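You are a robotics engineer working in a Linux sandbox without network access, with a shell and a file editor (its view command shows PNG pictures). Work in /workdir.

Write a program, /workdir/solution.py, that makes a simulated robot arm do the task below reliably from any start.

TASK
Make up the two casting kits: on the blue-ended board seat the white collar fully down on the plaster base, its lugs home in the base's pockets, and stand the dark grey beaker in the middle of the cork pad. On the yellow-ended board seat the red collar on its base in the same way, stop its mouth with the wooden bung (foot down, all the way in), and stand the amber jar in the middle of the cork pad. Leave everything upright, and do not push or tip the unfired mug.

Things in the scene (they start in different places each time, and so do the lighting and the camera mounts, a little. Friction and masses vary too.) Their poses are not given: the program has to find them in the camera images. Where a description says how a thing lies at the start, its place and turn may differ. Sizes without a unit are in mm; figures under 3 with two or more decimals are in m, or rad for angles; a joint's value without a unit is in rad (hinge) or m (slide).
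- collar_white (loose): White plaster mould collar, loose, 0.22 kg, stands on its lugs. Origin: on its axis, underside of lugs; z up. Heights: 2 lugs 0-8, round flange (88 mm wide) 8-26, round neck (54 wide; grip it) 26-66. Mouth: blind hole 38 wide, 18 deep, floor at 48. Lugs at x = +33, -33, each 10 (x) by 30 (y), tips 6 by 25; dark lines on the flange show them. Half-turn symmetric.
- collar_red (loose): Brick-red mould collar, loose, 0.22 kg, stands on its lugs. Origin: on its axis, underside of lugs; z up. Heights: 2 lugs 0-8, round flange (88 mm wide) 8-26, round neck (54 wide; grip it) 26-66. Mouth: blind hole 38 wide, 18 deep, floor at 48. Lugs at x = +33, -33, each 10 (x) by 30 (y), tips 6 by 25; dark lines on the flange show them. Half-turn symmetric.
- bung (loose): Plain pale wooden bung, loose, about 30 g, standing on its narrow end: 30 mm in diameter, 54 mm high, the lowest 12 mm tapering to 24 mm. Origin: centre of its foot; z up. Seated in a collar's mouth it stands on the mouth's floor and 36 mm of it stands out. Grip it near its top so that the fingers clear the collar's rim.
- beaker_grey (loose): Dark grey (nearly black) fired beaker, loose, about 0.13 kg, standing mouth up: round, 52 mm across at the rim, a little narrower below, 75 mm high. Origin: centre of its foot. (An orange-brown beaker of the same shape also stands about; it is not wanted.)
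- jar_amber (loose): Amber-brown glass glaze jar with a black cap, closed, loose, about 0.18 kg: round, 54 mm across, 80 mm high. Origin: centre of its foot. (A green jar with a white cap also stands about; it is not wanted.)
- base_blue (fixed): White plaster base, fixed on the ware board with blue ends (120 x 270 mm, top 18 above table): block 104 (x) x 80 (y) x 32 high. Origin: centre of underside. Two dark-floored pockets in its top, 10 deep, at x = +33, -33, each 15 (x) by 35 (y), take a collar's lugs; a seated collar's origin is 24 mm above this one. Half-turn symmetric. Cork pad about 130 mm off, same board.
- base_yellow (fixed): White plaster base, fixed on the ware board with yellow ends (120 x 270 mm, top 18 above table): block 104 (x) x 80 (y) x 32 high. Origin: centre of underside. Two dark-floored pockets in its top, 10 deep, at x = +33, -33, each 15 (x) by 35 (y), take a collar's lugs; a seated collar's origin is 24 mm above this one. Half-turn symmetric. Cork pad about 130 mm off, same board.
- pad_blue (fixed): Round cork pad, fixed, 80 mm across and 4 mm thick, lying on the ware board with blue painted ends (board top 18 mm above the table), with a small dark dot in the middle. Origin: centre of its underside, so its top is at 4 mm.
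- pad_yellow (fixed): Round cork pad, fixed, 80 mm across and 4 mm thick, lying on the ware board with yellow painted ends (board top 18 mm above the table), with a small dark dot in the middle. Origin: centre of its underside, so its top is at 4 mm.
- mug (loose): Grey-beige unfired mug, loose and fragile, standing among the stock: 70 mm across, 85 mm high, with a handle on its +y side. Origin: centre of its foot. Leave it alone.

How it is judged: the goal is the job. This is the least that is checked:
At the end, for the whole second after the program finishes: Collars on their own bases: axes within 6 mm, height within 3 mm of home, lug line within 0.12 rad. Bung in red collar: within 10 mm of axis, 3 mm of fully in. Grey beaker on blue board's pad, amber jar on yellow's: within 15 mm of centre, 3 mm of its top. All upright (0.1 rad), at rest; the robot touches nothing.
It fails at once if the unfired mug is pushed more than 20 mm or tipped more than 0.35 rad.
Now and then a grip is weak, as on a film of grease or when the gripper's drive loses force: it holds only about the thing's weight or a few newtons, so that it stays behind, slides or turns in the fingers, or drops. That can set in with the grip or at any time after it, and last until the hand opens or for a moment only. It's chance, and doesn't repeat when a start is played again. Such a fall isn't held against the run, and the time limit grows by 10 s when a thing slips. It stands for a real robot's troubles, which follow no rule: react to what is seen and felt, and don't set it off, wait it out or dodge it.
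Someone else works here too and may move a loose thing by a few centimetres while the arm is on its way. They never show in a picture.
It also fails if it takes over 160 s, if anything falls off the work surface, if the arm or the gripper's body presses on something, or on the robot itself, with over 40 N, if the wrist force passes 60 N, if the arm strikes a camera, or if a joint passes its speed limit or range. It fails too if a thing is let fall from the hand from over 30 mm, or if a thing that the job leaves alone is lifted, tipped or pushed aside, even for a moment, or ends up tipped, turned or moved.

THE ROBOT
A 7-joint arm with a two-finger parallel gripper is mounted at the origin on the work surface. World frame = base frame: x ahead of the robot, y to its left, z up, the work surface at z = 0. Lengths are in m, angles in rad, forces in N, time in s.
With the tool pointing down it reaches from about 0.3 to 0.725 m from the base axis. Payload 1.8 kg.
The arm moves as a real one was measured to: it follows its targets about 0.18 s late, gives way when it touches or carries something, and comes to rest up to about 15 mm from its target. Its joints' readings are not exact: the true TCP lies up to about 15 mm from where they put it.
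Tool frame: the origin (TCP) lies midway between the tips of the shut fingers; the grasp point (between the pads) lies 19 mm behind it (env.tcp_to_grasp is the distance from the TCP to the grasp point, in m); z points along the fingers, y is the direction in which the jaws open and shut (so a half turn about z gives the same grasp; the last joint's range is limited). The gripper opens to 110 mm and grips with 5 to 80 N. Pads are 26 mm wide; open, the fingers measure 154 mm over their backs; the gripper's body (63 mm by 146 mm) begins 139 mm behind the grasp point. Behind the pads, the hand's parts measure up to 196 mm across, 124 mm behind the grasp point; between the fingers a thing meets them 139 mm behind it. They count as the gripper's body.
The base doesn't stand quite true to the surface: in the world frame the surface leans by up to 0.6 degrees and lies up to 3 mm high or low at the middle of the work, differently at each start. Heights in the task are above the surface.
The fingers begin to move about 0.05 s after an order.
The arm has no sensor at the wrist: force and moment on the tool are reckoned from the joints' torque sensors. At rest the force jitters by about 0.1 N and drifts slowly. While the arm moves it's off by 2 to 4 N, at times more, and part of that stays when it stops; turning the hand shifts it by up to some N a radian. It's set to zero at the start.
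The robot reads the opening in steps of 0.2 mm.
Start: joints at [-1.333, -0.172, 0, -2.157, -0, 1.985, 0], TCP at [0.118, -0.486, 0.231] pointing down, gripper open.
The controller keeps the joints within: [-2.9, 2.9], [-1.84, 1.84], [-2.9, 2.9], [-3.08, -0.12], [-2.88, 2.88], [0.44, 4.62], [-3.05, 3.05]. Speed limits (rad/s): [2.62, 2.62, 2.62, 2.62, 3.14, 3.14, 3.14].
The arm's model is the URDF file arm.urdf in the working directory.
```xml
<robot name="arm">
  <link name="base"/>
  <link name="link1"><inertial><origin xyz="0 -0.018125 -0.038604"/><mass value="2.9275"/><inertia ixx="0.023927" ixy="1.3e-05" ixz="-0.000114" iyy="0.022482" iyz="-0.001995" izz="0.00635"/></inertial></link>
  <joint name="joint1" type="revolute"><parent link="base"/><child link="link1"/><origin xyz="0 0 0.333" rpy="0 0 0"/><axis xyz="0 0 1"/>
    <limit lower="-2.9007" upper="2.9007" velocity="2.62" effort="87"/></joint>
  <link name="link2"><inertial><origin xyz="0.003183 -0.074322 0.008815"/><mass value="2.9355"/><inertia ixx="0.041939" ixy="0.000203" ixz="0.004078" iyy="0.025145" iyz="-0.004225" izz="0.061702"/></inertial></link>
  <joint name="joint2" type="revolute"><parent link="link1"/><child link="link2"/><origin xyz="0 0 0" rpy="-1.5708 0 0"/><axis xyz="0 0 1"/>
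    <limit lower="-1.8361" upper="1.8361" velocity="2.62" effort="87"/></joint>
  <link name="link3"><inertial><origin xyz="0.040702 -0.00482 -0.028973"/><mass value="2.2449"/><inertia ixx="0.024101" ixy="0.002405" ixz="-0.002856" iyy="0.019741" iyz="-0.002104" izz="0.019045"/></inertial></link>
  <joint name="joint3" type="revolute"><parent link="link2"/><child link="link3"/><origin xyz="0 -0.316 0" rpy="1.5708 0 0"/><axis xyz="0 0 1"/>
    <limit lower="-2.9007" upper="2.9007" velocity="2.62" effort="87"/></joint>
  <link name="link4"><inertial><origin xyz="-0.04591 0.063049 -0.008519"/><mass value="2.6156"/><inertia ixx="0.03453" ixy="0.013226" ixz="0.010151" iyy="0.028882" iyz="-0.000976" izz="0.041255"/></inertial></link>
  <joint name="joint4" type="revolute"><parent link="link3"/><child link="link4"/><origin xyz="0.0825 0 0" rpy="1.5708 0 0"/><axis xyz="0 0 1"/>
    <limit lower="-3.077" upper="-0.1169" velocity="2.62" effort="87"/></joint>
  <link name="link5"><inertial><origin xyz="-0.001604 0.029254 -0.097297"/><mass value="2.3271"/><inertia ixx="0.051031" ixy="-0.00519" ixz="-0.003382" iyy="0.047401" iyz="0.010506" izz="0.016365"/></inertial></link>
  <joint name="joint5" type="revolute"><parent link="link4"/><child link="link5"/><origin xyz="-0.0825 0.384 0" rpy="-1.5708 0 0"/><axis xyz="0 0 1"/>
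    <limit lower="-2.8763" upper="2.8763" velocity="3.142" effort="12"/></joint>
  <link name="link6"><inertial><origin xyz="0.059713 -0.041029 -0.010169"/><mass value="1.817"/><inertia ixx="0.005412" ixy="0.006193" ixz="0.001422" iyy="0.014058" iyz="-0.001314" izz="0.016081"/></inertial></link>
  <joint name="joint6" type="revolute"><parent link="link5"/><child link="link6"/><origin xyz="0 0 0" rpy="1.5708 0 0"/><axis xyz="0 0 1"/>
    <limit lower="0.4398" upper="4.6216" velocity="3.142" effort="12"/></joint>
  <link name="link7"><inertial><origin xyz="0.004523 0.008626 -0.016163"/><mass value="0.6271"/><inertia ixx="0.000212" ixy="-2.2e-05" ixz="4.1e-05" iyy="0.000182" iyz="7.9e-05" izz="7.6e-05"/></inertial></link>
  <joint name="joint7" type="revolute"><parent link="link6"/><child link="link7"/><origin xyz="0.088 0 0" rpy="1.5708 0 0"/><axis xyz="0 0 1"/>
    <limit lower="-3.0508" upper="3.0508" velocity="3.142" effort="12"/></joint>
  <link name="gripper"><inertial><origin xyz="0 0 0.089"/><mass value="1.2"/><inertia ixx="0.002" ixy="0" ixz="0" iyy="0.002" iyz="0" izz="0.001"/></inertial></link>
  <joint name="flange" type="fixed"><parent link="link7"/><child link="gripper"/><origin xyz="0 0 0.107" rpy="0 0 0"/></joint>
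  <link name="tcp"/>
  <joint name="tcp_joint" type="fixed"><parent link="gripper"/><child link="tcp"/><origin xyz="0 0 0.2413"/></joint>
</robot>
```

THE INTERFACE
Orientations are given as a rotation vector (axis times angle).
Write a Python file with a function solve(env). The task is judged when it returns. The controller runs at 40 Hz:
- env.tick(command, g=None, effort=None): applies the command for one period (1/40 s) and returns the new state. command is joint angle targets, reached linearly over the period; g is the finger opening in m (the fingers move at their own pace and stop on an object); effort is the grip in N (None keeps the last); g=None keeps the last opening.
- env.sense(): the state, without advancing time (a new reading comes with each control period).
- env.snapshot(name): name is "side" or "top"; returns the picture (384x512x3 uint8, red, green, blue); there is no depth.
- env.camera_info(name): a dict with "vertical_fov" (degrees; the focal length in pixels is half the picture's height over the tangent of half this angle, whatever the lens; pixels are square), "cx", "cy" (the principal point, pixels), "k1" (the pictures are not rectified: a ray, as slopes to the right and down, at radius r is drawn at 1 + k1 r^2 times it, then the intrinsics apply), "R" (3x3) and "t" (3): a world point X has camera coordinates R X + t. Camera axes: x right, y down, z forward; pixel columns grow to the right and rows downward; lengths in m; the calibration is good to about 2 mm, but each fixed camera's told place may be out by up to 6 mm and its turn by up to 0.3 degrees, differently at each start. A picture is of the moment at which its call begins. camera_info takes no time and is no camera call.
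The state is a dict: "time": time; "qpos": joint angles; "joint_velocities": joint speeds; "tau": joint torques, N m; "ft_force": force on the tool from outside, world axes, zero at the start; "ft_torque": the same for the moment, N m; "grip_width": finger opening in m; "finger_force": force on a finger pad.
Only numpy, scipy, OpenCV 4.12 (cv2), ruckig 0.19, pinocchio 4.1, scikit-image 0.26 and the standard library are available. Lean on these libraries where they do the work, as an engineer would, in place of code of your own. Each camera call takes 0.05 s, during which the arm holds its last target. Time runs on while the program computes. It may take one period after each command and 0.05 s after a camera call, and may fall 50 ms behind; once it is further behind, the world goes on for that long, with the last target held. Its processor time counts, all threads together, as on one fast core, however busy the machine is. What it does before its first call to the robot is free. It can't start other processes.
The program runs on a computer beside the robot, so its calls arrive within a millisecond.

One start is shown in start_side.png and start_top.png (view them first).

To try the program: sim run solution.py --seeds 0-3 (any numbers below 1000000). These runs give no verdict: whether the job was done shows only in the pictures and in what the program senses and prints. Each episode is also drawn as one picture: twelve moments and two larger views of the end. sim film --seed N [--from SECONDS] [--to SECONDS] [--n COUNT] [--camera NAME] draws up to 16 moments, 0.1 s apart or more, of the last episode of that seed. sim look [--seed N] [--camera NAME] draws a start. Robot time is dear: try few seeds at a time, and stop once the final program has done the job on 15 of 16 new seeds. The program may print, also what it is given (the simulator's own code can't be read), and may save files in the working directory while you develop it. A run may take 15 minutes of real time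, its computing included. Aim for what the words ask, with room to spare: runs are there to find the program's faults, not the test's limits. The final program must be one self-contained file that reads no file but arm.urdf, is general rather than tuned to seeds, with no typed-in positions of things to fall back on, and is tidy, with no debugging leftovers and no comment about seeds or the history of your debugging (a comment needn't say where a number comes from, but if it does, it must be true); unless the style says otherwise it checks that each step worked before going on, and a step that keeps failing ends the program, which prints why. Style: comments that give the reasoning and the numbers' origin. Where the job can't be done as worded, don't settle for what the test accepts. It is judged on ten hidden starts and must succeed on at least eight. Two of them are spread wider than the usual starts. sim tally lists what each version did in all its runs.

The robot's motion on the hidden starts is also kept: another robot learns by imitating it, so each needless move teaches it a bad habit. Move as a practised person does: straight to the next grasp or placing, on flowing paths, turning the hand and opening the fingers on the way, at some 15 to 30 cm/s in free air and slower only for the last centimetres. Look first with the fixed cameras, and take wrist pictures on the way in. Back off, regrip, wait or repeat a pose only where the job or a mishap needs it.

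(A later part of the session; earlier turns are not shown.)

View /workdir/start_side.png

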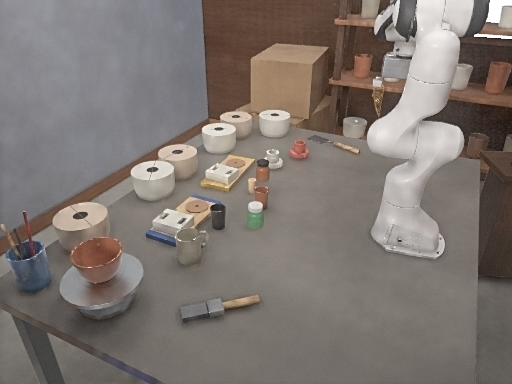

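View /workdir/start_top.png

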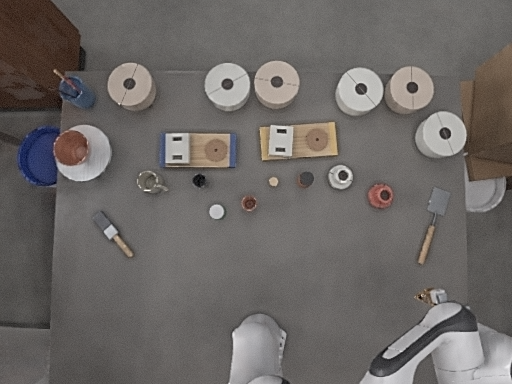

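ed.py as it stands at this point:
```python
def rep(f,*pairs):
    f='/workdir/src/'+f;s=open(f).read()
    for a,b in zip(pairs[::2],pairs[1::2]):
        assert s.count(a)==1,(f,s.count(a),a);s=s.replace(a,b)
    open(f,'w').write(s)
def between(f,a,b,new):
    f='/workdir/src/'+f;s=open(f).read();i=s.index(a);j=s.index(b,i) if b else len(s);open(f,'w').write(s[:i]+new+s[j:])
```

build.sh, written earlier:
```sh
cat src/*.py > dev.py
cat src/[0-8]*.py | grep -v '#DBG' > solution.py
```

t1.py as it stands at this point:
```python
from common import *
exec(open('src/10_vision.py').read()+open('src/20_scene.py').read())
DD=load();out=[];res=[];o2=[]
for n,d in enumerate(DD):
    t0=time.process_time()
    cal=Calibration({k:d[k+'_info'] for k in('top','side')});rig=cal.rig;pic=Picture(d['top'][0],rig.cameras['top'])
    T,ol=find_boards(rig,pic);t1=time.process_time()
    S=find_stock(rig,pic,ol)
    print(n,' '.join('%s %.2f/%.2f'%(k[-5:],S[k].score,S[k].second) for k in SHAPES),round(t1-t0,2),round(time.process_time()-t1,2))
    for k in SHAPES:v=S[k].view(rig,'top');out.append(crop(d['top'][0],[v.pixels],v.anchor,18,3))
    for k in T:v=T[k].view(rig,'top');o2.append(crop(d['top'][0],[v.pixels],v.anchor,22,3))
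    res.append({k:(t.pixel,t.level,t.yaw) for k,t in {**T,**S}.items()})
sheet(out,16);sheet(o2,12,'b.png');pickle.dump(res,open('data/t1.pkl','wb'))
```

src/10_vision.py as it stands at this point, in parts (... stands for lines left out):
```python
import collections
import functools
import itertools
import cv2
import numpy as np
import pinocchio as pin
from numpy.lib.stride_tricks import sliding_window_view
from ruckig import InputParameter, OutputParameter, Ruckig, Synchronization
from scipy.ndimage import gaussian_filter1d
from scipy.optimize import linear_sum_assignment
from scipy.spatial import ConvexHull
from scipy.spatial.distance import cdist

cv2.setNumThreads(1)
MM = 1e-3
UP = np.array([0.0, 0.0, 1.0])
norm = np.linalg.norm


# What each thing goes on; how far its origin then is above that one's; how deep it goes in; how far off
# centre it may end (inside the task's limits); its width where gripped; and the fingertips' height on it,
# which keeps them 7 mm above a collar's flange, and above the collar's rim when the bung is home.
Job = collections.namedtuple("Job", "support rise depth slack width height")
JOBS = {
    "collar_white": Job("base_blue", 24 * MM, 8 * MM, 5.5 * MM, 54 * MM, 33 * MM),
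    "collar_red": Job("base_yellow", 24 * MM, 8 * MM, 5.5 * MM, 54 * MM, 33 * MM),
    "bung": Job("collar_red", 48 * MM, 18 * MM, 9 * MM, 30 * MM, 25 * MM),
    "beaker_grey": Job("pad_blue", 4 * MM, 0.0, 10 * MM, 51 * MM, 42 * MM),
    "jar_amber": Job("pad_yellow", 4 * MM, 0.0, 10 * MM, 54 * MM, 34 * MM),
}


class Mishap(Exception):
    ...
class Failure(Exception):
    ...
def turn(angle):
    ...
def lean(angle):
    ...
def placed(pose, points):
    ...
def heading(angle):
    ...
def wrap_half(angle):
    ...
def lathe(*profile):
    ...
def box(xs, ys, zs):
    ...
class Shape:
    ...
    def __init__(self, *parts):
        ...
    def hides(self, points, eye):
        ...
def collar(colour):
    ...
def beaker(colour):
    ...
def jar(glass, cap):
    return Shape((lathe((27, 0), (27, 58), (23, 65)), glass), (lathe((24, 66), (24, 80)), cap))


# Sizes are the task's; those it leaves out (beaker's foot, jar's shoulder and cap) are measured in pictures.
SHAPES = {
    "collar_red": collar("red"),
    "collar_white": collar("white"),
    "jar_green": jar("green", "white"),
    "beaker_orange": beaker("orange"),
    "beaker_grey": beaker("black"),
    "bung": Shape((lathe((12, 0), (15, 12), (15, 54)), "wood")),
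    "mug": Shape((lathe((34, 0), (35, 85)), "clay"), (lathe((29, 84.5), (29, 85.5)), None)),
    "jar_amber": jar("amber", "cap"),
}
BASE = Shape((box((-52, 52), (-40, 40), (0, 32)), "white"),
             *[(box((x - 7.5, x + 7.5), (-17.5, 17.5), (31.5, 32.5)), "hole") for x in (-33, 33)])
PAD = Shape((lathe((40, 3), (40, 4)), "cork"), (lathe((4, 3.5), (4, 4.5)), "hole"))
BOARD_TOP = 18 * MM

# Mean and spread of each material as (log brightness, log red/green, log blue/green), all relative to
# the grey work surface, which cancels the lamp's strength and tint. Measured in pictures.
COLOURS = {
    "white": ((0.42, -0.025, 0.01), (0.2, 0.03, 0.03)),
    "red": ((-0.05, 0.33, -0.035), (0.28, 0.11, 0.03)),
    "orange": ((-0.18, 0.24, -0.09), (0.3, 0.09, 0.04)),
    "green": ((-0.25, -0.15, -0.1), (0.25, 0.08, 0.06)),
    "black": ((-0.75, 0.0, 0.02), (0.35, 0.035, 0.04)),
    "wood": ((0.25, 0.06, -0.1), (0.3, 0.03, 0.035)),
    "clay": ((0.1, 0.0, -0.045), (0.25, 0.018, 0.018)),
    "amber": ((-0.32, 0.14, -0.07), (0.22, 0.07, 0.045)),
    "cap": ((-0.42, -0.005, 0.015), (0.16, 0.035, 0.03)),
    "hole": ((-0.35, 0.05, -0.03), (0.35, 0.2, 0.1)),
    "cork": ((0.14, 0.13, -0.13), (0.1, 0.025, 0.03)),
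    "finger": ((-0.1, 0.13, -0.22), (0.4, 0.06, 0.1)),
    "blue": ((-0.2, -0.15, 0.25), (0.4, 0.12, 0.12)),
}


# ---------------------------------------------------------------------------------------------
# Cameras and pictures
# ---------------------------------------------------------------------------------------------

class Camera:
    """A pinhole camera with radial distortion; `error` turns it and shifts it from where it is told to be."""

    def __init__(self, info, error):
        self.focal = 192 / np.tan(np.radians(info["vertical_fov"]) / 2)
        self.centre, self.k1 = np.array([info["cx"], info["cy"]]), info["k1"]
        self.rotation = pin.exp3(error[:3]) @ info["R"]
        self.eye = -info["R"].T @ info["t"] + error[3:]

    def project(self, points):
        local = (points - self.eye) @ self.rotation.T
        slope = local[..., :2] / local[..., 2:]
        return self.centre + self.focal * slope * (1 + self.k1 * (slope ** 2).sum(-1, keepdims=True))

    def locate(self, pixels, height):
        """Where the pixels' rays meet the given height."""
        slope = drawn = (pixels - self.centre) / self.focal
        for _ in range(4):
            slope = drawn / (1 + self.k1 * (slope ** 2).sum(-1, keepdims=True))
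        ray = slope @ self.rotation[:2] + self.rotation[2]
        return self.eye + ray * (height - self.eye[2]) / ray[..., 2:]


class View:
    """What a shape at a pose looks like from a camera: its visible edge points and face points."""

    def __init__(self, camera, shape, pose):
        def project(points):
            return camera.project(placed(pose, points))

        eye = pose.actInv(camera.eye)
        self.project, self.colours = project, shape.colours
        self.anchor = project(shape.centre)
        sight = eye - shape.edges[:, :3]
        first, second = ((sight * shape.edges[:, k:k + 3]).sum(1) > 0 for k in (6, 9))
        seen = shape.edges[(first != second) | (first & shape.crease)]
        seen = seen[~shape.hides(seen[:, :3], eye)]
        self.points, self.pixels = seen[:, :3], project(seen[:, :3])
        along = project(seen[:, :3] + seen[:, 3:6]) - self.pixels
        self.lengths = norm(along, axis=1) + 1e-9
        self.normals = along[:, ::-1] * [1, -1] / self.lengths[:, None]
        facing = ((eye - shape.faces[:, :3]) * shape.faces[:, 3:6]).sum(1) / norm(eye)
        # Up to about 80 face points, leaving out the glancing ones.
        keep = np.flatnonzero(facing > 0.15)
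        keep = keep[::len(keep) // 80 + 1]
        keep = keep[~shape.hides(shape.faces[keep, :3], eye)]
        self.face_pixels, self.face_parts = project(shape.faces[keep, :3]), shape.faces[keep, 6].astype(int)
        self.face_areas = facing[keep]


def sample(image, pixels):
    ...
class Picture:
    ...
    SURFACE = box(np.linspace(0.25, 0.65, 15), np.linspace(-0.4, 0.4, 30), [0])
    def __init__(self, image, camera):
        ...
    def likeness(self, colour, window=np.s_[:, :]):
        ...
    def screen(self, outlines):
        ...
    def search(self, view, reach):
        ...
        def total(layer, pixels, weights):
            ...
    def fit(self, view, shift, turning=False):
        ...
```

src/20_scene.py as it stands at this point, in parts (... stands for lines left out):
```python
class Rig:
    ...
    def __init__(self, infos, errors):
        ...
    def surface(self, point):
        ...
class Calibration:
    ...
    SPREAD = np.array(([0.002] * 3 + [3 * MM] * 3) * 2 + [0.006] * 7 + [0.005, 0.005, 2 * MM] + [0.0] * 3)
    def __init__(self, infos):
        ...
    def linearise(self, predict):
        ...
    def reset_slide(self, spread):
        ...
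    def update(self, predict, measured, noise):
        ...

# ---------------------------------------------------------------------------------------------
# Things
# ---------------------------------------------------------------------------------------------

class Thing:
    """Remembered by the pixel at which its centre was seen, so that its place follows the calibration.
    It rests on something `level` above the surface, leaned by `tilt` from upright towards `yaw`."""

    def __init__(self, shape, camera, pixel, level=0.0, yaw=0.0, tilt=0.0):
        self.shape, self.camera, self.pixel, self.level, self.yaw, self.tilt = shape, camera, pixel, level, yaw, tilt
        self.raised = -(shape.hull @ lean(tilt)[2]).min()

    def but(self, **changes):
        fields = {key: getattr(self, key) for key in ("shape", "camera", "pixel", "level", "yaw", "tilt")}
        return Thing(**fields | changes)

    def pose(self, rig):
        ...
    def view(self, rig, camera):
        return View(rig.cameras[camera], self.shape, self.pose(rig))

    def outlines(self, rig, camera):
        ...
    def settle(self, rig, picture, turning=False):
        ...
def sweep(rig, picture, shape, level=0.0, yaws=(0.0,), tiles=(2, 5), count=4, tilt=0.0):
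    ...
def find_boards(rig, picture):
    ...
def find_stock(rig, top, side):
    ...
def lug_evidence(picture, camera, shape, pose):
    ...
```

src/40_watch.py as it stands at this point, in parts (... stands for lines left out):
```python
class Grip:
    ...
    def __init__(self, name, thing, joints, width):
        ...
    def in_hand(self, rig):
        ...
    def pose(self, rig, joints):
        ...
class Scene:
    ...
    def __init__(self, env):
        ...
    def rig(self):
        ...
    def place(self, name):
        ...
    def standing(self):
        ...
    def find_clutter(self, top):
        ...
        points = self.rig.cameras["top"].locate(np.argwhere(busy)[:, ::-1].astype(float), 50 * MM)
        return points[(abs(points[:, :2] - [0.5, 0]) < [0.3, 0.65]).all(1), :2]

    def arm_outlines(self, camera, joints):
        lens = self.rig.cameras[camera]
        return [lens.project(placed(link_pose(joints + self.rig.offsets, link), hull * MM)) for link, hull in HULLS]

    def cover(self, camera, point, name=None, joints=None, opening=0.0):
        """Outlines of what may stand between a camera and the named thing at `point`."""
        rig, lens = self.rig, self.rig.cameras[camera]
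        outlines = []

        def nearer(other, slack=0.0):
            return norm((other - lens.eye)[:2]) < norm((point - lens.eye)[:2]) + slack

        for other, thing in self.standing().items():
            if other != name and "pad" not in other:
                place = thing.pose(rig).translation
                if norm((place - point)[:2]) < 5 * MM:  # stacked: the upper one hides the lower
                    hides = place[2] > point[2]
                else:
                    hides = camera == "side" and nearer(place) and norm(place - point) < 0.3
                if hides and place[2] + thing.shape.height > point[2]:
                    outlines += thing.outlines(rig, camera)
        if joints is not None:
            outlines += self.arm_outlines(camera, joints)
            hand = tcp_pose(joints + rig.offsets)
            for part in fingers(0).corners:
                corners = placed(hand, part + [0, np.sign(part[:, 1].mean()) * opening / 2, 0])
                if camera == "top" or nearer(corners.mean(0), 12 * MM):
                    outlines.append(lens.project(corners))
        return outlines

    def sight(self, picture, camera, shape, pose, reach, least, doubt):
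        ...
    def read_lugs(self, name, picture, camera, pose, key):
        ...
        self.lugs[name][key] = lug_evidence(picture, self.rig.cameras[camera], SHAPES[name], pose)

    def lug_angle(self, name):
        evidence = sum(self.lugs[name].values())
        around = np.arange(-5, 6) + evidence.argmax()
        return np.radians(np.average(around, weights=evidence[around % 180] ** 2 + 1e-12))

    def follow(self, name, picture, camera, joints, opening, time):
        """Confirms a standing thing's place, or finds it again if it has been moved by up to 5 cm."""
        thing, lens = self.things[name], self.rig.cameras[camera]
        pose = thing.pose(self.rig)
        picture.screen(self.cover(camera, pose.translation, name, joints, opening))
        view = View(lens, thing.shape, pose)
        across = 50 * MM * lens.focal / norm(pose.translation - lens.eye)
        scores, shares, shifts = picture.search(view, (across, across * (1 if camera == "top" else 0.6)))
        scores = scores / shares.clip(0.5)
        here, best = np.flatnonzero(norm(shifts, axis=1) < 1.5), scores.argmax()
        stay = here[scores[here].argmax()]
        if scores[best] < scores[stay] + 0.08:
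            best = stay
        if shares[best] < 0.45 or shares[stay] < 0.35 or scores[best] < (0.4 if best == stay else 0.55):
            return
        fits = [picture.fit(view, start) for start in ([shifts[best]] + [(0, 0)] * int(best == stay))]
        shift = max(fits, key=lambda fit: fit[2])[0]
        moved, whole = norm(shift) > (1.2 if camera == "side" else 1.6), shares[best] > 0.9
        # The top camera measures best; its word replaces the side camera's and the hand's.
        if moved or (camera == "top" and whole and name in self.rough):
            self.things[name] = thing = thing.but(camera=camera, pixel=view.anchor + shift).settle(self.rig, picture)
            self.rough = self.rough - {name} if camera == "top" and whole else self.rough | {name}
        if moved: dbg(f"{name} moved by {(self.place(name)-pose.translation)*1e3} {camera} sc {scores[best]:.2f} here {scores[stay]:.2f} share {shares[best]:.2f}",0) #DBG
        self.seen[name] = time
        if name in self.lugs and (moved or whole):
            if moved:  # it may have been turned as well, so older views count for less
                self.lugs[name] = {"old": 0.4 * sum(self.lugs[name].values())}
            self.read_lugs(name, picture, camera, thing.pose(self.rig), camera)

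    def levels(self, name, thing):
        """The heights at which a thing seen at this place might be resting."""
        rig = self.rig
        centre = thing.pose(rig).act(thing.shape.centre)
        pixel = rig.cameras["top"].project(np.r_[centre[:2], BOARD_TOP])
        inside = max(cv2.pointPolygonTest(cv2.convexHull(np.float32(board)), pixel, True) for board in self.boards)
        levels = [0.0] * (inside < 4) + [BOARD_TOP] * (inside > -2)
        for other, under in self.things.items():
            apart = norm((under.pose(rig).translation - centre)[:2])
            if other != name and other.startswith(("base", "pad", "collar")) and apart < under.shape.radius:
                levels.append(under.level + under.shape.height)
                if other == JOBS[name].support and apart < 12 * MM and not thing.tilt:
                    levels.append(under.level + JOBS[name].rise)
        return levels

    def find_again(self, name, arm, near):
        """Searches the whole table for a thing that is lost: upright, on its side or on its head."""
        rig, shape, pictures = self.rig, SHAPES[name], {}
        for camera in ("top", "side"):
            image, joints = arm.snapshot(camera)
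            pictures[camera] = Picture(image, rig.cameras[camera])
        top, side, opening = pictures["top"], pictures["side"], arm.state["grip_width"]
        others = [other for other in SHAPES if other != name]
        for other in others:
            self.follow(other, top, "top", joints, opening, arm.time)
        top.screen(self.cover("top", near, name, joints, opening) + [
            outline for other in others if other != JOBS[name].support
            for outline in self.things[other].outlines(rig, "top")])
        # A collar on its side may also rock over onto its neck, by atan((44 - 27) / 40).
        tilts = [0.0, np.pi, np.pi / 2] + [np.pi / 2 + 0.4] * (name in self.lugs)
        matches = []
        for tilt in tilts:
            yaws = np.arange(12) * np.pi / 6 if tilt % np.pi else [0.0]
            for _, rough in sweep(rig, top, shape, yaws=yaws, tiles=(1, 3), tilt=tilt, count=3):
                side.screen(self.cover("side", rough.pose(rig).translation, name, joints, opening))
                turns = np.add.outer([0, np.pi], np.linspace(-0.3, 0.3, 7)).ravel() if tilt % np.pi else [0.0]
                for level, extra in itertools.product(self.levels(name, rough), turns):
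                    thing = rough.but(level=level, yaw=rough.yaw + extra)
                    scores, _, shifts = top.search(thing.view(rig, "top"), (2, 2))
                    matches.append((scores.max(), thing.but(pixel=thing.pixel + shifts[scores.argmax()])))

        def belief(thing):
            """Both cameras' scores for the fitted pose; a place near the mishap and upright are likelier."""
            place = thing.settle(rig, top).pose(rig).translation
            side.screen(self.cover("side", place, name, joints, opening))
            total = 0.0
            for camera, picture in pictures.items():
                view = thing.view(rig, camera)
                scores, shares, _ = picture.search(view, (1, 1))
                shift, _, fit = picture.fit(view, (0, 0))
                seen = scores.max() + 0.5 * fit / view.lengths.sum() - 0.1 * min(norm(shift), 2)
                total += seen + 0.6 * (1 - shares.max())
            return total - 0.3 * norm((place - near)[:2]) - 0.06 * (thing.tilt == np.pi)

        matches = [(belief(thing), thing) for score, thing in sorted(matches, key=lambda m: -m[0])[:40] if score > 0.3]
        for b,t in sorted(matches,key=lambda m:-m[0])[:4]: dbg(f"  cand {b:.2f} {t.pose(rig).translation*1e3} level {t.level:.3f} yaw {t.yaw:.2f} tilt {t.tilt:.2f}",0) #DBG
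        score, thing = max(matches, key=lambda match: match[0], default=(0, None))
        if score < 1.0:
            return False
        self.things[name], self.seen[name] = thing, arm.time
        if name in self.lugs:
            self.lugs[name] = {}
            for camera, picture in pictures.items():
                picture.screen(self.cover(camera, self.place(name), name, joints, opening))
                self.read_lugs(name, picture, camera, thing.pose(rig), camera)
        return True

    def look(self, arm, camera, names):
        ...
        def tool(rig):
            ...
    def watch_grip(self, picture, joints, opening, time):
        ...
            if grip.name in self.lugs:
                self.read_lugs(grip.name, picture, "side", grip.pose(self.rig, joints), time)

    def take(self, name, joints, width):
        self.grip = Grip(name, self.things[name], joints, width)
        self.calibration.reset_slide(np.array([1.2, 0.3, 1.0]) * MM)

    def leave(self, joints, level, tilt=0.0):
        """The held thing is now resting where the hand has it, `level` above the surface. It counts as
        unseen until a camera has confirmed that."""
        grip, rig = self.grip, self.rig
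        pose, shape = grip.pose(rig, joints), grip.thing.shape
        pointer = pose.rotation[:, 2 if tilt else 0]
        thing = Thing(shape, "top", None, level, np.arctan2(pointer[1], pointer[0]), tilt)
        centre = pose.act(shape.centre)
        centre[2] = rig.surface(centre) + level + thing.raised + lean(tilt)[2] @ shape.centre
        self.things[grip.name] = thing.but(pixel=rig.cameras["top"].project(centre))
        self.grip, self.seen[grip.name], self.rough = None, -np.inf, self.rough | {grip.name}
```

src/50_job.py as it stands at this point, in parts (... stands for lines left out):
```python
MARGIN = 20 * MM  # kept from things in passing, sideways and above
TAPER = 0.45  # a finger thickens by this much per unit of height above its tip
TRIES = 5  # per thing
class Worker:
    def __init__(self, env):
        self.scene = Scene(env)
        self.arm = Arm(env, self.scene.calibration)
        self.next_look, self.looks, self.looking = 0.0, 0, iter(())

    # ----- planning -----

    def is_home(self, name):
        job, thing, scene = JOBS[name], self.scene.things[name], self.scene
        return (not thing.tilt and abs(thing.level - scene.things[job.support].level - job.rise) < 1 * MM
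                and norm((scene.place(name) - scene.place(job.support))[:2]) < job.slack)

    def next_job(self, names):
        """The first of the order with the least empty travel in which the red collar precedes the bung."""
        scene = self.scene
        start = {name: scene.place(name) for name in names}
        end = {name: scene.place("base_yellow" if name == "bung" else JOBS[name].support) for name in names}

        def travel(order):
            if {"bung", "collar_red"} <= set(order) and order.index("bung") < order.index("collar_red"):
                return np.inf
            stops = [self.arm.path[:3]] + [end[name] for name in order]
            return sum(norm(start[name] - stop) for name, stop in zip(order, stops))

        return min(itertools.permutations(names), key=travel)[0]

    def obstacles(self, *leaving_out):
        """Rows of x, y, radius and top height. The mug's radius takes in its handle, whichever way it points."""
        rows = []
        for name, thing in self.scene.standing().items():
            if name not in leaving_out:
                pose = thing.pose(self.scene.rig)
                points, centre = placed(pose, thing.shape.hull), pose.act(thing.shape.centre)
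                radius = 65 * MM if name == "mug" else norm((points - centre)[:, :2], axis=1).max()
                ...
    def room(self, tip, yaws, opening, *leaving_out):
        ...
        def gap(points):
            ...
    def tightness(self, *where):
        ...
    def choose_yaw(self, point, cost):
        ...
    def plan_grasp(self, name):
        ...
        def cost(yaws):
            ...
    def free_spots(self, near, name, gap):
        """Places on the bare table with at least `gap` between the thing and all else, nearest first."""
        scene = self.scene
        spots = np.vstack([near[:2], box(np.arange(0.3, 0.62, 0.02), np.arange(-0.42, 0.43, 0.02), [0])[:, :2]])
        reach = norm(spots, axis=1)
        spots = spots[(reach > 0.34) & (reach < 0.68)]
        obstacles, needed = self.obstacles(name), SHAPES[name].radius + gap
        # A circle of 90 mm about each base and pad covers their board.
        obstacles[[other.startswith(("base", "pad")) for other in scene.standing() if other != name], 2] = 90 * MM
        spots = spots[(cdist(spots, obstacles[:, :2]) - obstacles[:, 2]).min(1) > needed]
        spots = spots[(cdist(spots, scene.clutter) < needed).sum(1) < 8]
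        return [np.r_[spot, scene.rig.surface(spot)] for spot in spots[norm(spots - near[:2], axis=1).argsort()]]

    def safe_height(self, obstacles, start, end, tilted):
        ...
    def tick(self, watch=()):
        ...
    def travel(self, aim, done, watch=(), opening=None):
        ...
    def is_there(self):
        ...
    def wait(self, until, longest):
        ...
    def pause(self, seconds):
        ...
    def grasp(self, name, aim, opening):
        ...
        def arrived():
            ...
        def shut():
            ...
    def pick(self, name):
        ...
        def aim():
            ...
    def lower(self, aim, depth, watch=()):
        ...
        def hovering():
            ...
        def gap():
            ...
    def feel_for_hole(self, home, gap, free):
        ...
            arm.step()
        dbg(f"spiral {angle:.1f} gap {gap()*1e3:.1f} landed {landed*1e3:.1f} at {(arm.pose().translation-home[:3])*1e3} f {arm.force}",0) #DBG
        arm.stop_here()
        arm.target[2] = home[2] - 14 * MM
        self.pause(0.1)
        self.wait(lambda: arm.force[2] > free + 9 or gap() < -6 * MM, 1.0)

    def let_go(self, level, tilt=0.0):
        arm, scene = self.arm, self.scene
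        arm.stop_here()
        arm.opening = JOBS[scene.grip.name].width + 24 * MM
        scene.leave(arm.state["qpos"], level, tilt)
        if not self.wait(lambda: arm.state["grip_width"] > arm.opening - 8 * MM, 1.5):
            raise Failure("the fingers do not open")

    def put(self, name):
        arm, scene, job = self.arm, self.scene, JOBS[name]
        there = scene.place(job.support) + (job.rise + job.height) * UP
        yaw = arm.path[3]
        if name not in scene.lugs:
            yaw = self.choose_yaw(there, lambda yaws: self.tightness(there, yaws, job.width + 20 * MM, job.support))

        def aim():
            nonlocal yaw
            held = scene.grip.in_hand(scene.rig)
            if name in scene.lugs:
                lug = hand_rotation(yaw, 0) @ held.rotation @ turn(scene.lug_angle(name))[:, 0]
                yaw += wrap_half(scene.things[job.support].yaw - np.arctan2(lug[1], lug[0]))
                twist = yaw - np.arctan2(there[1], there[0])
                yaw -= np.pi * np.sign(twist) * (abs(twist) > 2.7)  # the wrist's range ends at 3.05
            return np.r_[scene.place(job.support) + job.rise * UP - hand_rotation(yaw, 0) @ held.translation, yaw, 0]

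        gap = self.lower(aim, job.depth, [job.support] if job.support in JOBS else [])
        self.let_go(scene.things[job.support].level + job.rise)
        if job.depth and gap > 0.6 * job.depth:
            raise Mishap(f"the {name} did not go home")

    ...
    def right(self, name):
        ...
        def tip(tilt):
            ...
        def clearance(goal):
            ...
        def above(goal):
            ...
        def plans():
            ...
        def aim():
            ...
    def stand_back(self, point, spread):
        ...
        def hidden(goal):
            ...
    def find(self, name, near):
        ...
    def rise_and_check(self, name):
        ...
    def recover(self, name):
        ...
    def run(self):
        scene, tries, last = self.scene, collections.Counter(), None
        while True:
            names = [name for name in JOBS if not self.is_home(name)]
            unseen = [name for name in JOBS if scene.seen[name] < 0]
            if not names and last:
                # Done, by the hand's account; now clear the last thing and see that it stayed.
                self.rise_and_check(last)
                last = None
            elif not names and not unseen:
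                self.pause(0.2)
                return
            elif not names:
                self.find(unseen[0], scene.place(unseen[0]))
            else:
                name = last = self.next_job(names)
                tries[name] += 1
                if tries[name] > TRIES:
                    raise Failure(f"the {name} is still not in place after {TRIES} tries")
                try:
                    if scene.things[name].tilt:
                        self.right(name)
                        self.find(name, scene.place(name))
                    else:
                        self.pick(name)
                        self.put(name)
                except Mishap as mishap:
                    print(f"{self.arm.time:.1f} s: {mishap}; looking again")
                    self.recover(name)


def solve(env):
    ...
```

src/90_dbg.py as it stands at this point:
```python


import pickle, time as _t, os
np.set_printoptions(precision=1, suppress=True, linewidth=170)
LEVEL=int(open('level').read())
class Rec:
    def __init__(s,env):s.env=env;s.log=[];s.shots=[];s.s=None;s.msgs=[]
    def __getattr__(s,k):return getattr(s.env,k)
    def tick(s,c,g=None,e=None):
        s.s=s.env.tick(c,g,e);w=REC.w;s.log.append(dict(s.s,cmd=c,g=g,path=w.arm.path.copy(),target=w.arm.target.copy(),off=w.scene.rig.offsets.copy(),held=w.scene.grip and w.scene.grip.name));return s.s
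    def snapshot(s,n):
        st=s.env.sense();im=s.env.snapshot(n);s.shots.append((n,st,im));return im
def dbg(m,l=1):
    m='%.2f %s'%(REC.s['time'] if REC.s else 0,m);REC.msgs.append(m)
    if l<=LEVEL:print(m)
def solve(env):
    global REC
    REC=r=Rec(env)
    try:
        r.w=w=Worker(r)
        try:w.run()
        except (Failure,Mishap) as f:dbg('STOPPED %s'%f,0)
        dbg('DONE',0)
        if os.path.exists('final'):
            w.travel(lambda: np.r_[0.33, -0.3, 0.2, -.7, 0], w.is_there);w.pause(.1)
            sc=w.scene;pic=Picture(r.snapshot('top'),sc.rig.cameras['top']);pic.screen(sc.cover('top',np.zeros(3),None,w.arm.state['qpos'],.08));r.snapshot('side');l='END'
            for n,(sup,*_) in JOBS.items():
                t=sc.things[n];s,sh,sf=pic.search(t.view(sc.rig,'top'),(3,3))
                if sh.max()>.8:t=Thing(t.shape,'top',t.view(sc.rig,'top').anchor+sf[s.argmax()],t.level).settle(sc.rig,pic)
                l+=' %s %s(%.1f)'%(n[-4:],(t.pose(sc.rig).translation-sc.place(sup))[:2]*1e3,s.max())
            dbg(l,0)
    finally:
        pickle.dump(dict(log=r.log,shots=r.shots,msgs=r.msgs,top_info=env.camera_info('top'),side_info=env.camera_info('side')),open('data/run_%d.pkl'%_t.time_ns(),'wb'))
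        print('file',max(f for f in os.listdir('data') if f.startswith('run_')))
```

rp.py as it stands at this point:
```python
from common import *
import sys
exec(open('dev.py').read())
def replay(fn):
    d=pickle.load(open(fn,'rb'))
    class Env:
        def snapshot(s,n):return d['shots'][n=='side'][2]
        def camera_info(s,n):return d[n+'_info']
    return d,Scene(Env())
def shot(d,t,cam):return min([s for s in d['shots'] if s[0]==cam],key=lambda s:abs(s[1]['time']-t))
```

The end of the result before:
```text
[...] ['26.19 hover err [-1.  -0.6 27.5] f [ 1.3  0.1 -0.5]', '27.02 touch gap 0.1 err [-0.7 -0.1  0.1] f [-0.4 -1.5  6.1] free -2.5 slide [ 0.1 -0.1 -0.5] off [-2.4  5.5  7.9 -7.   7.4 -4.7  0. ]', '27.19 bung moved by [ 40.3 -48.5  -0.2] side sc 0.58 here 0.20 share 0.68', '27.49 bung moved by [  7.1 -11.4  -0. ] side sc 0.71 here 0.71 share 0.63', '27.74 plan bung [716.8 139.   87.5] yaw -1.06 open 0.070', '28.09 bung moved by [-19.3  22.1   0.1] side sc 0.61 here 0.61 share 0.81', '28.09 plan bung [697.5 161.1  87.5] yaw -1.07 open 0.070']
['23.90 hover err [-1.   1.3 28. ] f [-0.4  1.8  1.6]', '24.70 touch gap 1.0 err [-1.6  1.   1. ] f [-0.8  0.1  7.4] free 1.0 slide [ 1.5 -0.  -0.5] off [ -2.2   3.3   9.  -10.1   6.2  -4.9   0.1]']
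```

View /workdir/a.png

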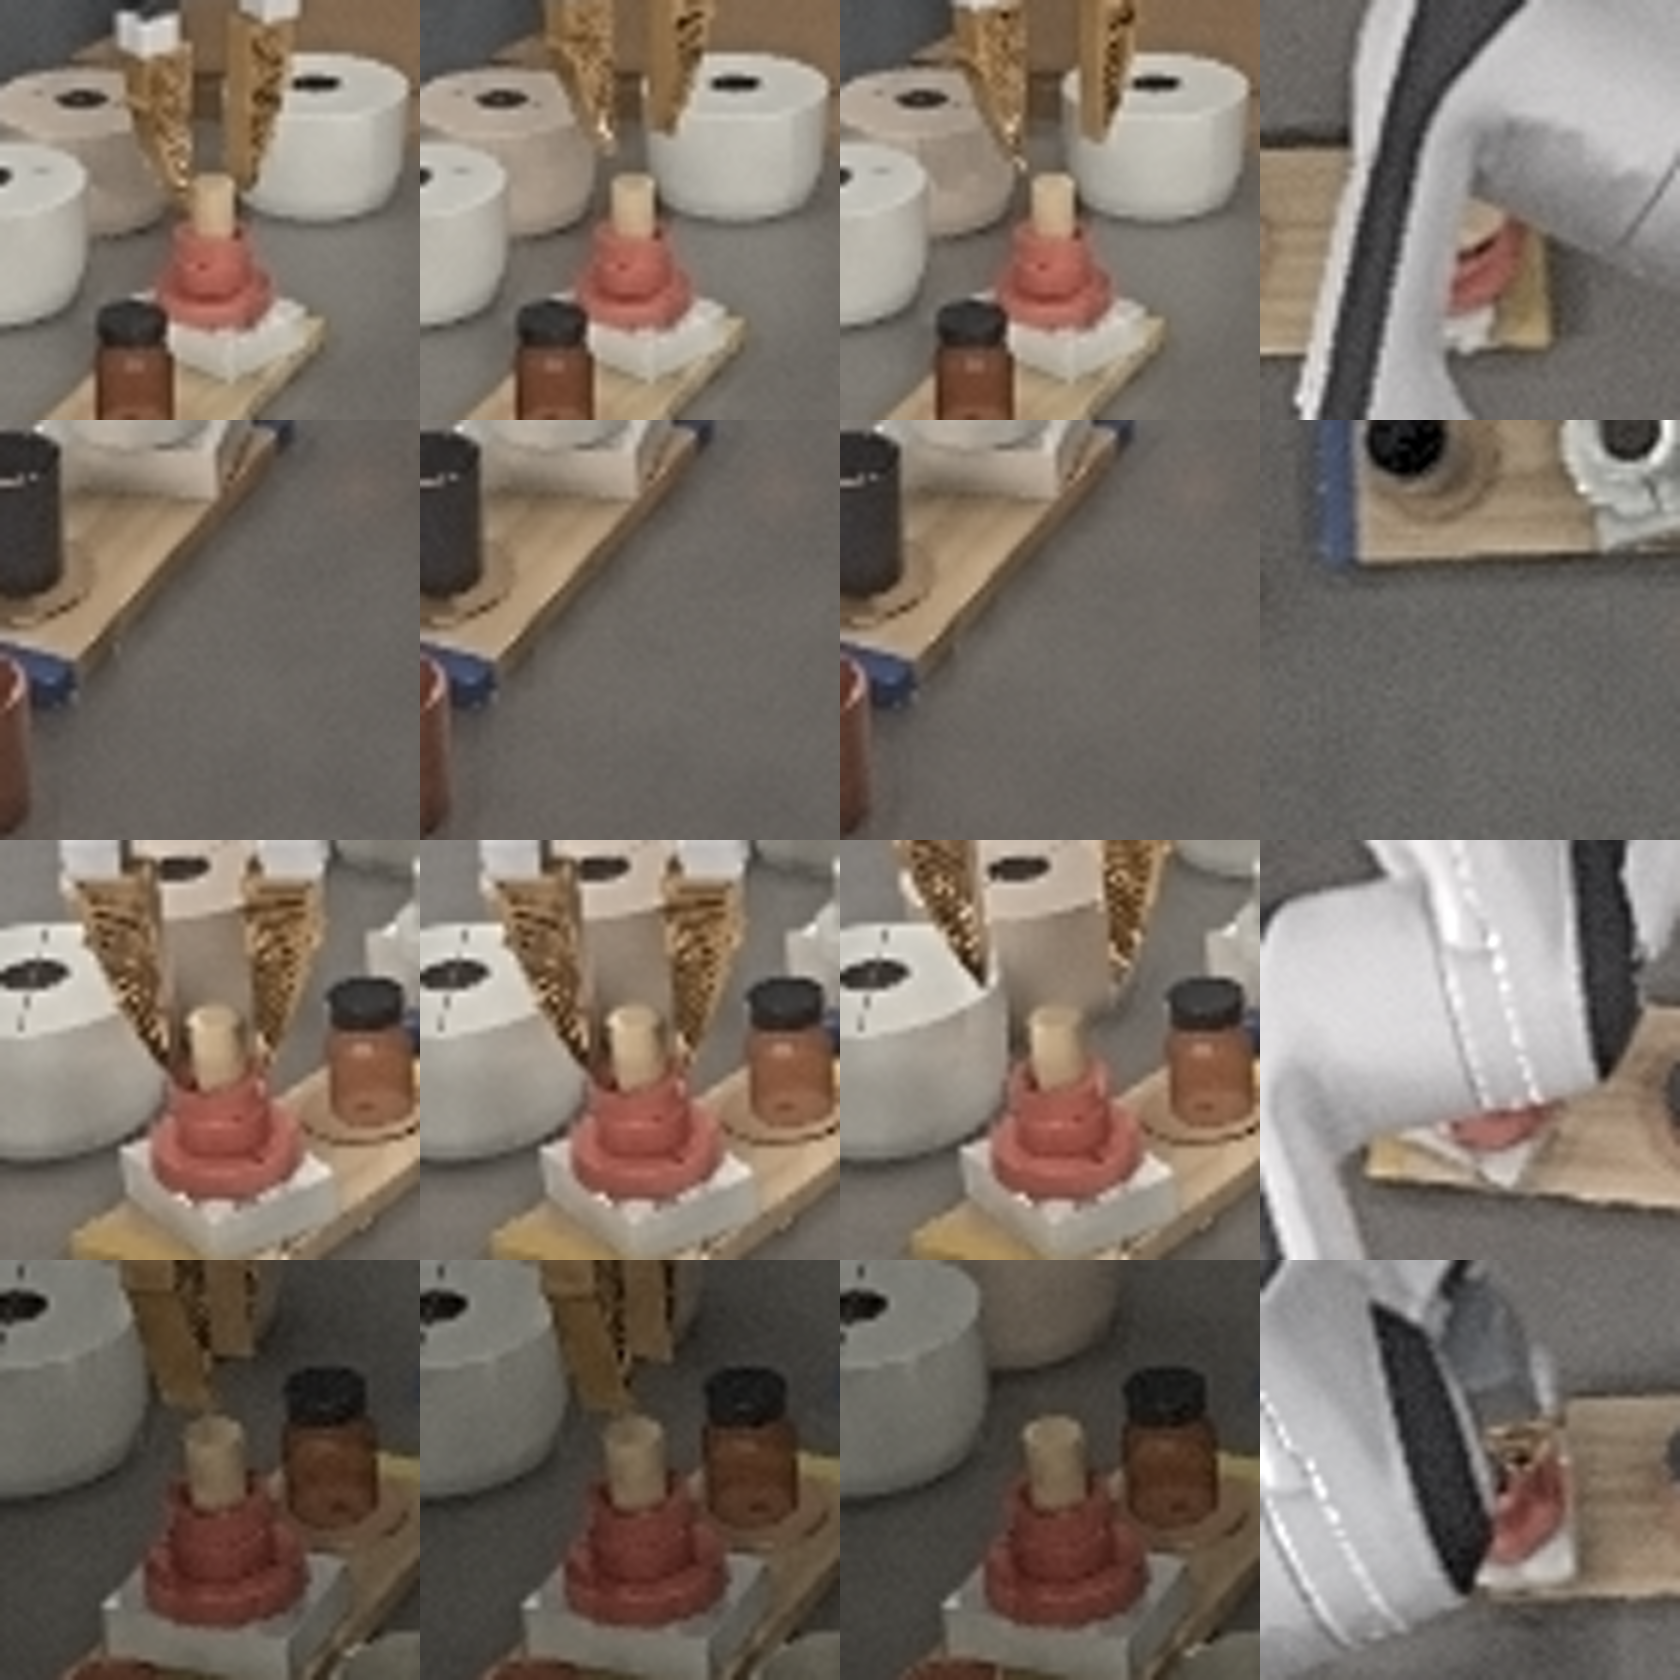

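```bash
cd /workdir; python3 - <<'E'
from ed import *
rep('10_vision.py','''its visible edge points and face points."""

    def __init__(self, camera, shape, pose):''','''its visible edge points and face points.
    The lowest `sunk` of it is inside something else."""

    def __init__(self, camera, shape, pose, sunk=0.0):''',
'''        seen = seen[~shape.hides(seen[:, :3], eye)]''','''        seen = seen[~shape.hides(seen[:, :3], eye)]
        seen = seen[seen[:, 2] >= sunk] if sunk else seen''',
'keep = np.flatnonzero(facing > 0.15)','keep = np.flatnonzero((facing > 0.15) & (shape.faces[:, 2] >= (sunk or -np.inf)))',
'8 * MM, 5.5 * MM, 54 * MM, 33 * MM),\n    "collar_red"','8 * MM, 8 * MM, 54 * MM, 33 * MM),\n    "collar_red"','8 * MM, 5.5 * MM','8 * MM, 8 * MM','18 * MM, 9 * MM','18 * MM, 10 * MM',
'''how far off
# centre it may end (inside the task's limits); its width where gripped; and the fingertips' height on it,
# which keeps''','''how far off
# centre it may be seen (what has gone into its hole is held closer than that by the hole); its width
# where gripped; and the fingertips' height on it,
# which keeps''')
rep('20_scene.py','level=0.0, yaw=0.0, tilt=0.0):\n        self.shape','level=0.0, yaw=0.0, tilt=0.0, sunk=0.0):\n        self.shape',
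'        self.raised = -','        self.sunk, self.raised = sunk, -','"yaw", "tilt")','"yaw", "tilt", "sunk")','self.shape, self.pose(rig))','self.shape, self.pose(rig), self.sunk)',
'towards `yaw`."""','towards `yaw`, and\n    stands `sunk` deep in a hole."""')
rep('40_watch.py','''def cover(self, camera, point, name=None, joints=None, opening=0.0):
        """Outlines of what may stand between a camera and the named thing at `point`."""''','''def cover(self, camera, point, name=None, joints=None, opening=0.0):
        """Outlines of what may stand between a camera and the named thing at `point`. Unless the thing is
        in the hand the far finger is included too, since it is easily taken for the bung."""''',
'''if camera == "top" or nearer(corners''','''if name in self.standing() or nearer(corners''',
'''        view = View(lens, thing.shape, pose)
        across''','''        view = thing.view(self.rig, camera)
        across''',
'''        here, best = np.flatnonzero(norm(shifts, axis=1) < 1.5), scores.argmax()
        stay = here[scores[here].argmax()]
        if scores[best] < scores[stay] + 0.08:
            best = stay
''','''        here = norm(shifts, axis=1) < 1.5
        # What touch has put in its place is only doubted on a plain view from above.
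        placed_by_hand = name in JOBS and self.is_home(name)
        if placed_by_hand:
            scores[~here & ((camera == "side") | (shares < 0.9))] = -1
        elif not thing.level:
            centre = pose.act(thing.shape.centre)
            scores[~here & self.occupied(name, lens.locate(view.anchor + shifts, centre[2])[:, :2])] = -1
        stay, best = np.where(here, scores, -np.inf).argmax(), scores.argmax()
        if scores[best] < scores[stay] + (0.3 if placed_by_hand else 0.08):
            best = stay
''',
'''        moved, whole = norm(shift) > (1.2 if camera == "side" else 1.6), shares[best] > 0.9
''','''        whole = shares[best] > 0.9
        moved = best != stay or (norm(shift) > (1.2 if camera == "side" else 1.6) and shares[best] > 0.6
                                 and not placed_by_hand)
''',
'''    def follow(''','''    def is_home(self, name):
        job, thing = JOBS[name], self.things[name]
        return (not thing.tilt and abs(thing.level - self.things[job.support].level - job.rise) < 1 * MM
                and norm((self.place(name) - self.place(job.support))[:2]) < job.slack)

    def on_board(self, points):
        """How far inside a board's edge each point is."""
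        depths = []
        for colour in ("blue", "yellow"):
            base, pad = self.place("base_" + colour)[:2], self.place("pad_" + colour)[:2]
            x, y = (pad - base) / norm(pad - base)
            local = abs((points - (base + pad) / 2) @ [[x, -y], [y, x]])
            depths.append((np.array([135, 60]) * MM - local).min(-1))
        return np.maximum(*depths)

    def occupied(self, name, points):
        """At which points the named thing cannot be standing on the table, as something else is."""
        others = [other for other in self.standing() if other in SHAPES and other != name]
        radii = np.array([SHAPES[other].radius for other in others]) + 0.7 * SHAPES[name].radius
        return (cdist(points, [self.place(other)[:2] for other in others]) < radii).any(1) | (self.on_board(points) > 0)

    def follow(''',
'for level, extra in itertools.product(self.levels(name, rough), turns):\n                    thing = rough.but(level=level, yaw=rough.yaw + extra)',
'for resting, extra in itertools.product(self.restings(name, rough), turns):\n                    thing = resting.but(yaw=rough.yaw + extra)',
'def leave(self, joints, level, tilt=0.0)','def leave(self, joints, level, tilt=0.0, sunk=0.0)','pointer[0]), tilt)','pointer[0]), tilt, sunk)',
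'''        self.grip = Grip(name, self.things[name], joints, width)''','''        self.grip = Grip(name, self.things[name], joints, width)''')
between('40_watch.py','    def levels(','    def find_again','''    def restings(self, name, thing):
        """The ways in which a thing seen along this ray can be resting: on the highest thing under it."""
        rig, job, doubt = self.rig, JOBS[name], 6 * MM
        supports = {other: under for other, under in self.things.items()
                    if other != name and other.startswith(("base", "pad", "collar"))}
        tops = {other: under.level + under.shape.height for other, under in supports.items()}

        def footing(resting):
            """(height, how far inside its edge) of everything that may be under the thing's centre."""
            centre = resting.pose(rig).act(resting.shape.centre)
            found = [(0.0, np.inf), (BOARD_TOP, self.on_board(centre[:2]))]
            for other, under in supports.items():
                local = abs(under.pose(rig).actInv(centre)[:2])
                inside = (np.array([52, 40]) * MM - local).min() if "base" in other else (
                    (40 if "pad" in other else 27) * MM - norm(local))
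                found.append((tops[other], inside))
            return found

        ways = []
        for level in {0.0, BOARD_TOP, *tops.values()}:
            under = footing(thing.but(level=level))
            if (any(top == level and inside > -doubt for top, inside in under)
                    and not any(top > level and inside > doubt for top, inside in under)):
                ways.append(thing.but(level=level))
        seated = thing.but(level=supports[job.support].level + job.rise, sunk=job.depth)
        centre = seated.pose(rig).act(seated.shape.centre)
        if job.depth and thing.tilt in (0, np.pi) and norm((centre - self.place(job.support))[:2]) < job.slack + doubt:
            ways.append(seated if not thing.tilt else seated.but(sunk=0.0))
        return ways

''')
between('50_job.py','    def is_home','    def next_job','')
rep('50_job.py','if not self.is_home(name)]','if not scene.is_home(name)]','def let_go(self, level, tilt=0.0)','def let_go(self, level, tilt=0.0, sunk=0.0)','level, tilt)\n','level, tilt, sunk)\n',
'''        self.let_go(scene.things[job.support].level + job.rise)
        if job.depth and gap > 0.6 * job.depth:
            raise''','''        missed = job.depth * (gap > 0.6 * job.depth)
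        self.let_go(scene.things[job.support].level + job.rise + missed, sunk=job.depth - missed)
        if missed:
            raise''',
'''                self.find(unseen[0], scene.place(unseen[0]))''','''                self.stand_back(scene.place(unseen[0]), 0.04)
                list(scene.look(self.arm, "top", unseen))
                if scene.seen[unseen[0]] < 0:
                    self.find(unseen[0], scene.place(unseen[0]))''',
'''        # A circle of 90 mm about each base and pad covers their board.
        obstacles[[other.startswith(("base", "pad")) for other in scene.standing() if other != name], 2] = 90 * MM
''','''        spots = spots[scene.on_board(spots) < -SHAPES[name].radius - 10 * MM]
''')
rep('90_dbg.py',"s.shots.append((n,st,im))","s.shots.append((n,st,im))",
"        pickle.dump(dict(log=r.log,shots=r.shots,","        pickle.dump(dict(log=r.log,shots=[(a,b,cv2.imencode('.png' if i<2 or np.abs(b['joint_velocities']).max()<.02 else '.jpg',c,[cv2.IMWRITE_JPEG_QUALITY,98])[1]) for i,(a,b,c) in enumerate(r.shots)],",
"        s.s=s.env.tick(c,g,e);w=REC.w;","""        w=REC.w;gr=w.scene.grip
        if gr and FAULT and gr.name==FAULT[0][0]:
            s.n=getattr(s,'n',0)+1
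            if s.n>FAULT[0][1]*40:g=.075
            if s.n>FAULT[0][1]*40+4:dbg('FAULT %s at %s v %s'%(FAULT.pop(0),w.arm.path[:3]*1e3,w.arm.speed[:3]*1e3),0);s.n=0
        s.s=s.env.tick(c,g,e);""","class Rec:","FAULT=eval(open('fault').read())\nclass Rec:",
"            w.travel(lambda: np.r_[0.33","            w.travel(lambda: np.r_[0.33",
"pic.screen(sc.cover('top',np.zeros(3),None,w.arm.state['qpos'],.08));","","                t=sc.things[n];s,sh","                pic.screen(sc.cover('top',sc.place(n),n,w.arm.state['qpos'],.08));t=sc.things[n];s,sh","if sh.max()>.8:t=Thing(t.shape,'top',t.view(sc.rig,'top').anchor+sf[s.argmax()],t.level)","if sh.max()>.5:t=t.but(camera='top',pixel=t.view(sc.rig,'top').anchor+sf[s.argmax()])")
E
sed -i "s/^    class Env:/    d['shots']=[(a,b,c if c.ndim==3 else cv2.imdecode(c,1)) for a,b,c in d['shots']]\n    class Env:/" rp.py
echo '[]' > fault; sh build.sh; sim run dev.py --seeds 48,51,52,53,54,55,56,57 | cut -c1-230 | grep -v drawn
```

```text
seed 48: ran (33.01 s, 1.21 s of it while the program computed)
  peaks (forces smoothed over 0.04 s; joint_speed as a share of its limit): {'wrist_N': 11.21, 'joint_speed': 0.35}; upsets: ['collar_white was moved 16 mm at 1.6 s']
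  printed:
    1.69 collar_white moved by [10.8 10.8 -0.1] side sc 0.58 here 0.37 share 0.54
    29.82 DONE
    31.48 END hite [-1.5  0.1](0.8) _red [0.1 1.8](0.5) bung [-2.3  0.8](0.8) grey [-0.5  1.4](0.5) mber [1.  2.8](0.6)
    file run_1799221661168655881.pkl
seed 51: ran (30.48 s, 1.26 s of it while the program computed)
  peaks (forces smoothed over 0.04 s; joint_speed as a share of its limit): {'wrist_N': 10.93, 'joint_speed': 0.51}
  printed:
    26.11 DONE
    28.91 END hite [-1.   1.1](0.8) _red [-2.5 -0.1](0.5) bung [-1.5  1.3](0.8) grey [1.3 0.5](0.6) mber [ 0.6 -0.5](0.7)
    file run_1799221688915709054.pkl
seed 52: ran (32.33 s, 0.81 s of it while the program computed)
  peaks (forces smoothed over 0.04 s; joint_speed as a share of its limit): {'wrist_N': 10.99, 'joint_speed': 0.51}
  printed:
    28.05 DONE
    30.75 END hite [-0.5  2. ](0.8) _red [-3.4 -0.1](0.6) bung [-1.3  1.1](0.8) grey [-0.7  0.9](0.5) mber [-1.1  0.2](0.7)
    file run_1799221661402759003.pkl
seed 53: ran (33.17 s, 0.79 s of it while the program computed)
  peaks (forces smoothed over 0.04 s; joint_speed as a share of its limit): {'wrist_N': 12.87, 'joint_speed': 0.59}
  printed:
    28.76 DONE
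    31.53 END hite [-0.7  3.6](0.8) _red [-3. -2.](0.5) bung [-1.   1.2](0.8) grey [-0.6  2. ](0.6) mber [-1.6  1.8](0.7)
    file run_1799221678017823657.pkl
seed 54: ran (31.81 s, 0.86 s of it while the program computed)
  peaks (forces smoothed over 0.04 s; joint_speed as a share of its limit): {'wrist_N': 10.5, 'joint_speed': 0.58}; upsets: ['collar_white was moved 30 mm at 5.4 s']
  printed:
    5.77 beaker_orange moved by [-8.2  0.4  0. ] top sc 0.60 here 0.43 share 0.55
    6.57 collar_white moved by [-19.  -22.2  -0. ] side sc 0.77 here 0.20 share 1.00
    28.84 DONE
    30.32 END hite [-0.6  4.1](0.8) _red [-2.5  0.1](0.5) bung [-0.2  1.4](0.7) grey [0.4 1.3](0.5) mber [-3.2  1.7](0.7)
    file run_1799221783643650635.pkl
seed 55: ran (30.77 s, 0.85 s of it while the program computed)
  peaks (forces smoothed over 0.04 s; joint_speed as a share of its limit): {'wrist_N': 12.99, 'joint_speed': 0.52}; upsets: ['collar_white was moved 21 mm at 2.4 s']
  printed:
    2.72 collar_white moved by [ 7.4 19.9 -0.1] top sc 0.94 here 0.43 share 1.00
    26.47 DONE
    29.19 END hite [-1.   1.7](0.9) _red [-4.9  0.7](0.5) bung [-0.2  0.6](0.7) grey [-0.6  2.3](0.6) mber [-2.6  3.7](0.7)
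    file run_1799221752418191310.pkl
seed 56: ran (30.64 s, 1.17 s of it while the program computed)
  peaks (forces smoothed over 0.04 s; joint_speed as a share of its limit): {'wrist_N': 11.73, 'joint_speed': 0.58}
  printed:
    27.43 DONE
    29.08 END hite [-1.5  2.1](0.8) _red [-0.4  3.9](0.5) bung [-0.   1.6](0.7) grey [0.8 4.8](0.5) mber [-0.5  1. ](0.7)
    file run_1799221775096944560.pkl
seed 57: ran (29.71 s, 1.03 s of it while the program computed)
  peaks (forces smoothed over 0.04 s; joint_speed as a share of its limit): {'wrist_N': 10.23, 'joint_speed': 0.57}
  printed:
    25.27 DONE
    28.19 END hite [-0.8 -0.6](0.8) _red [-2.   0.9](0.5) bung [-1.  -0.7](0.8) grey [-0.3  1.2](0.4) mber [-1.2 -1.4](0.6)
    file run_1799221773356951132.pkl
8 run
```

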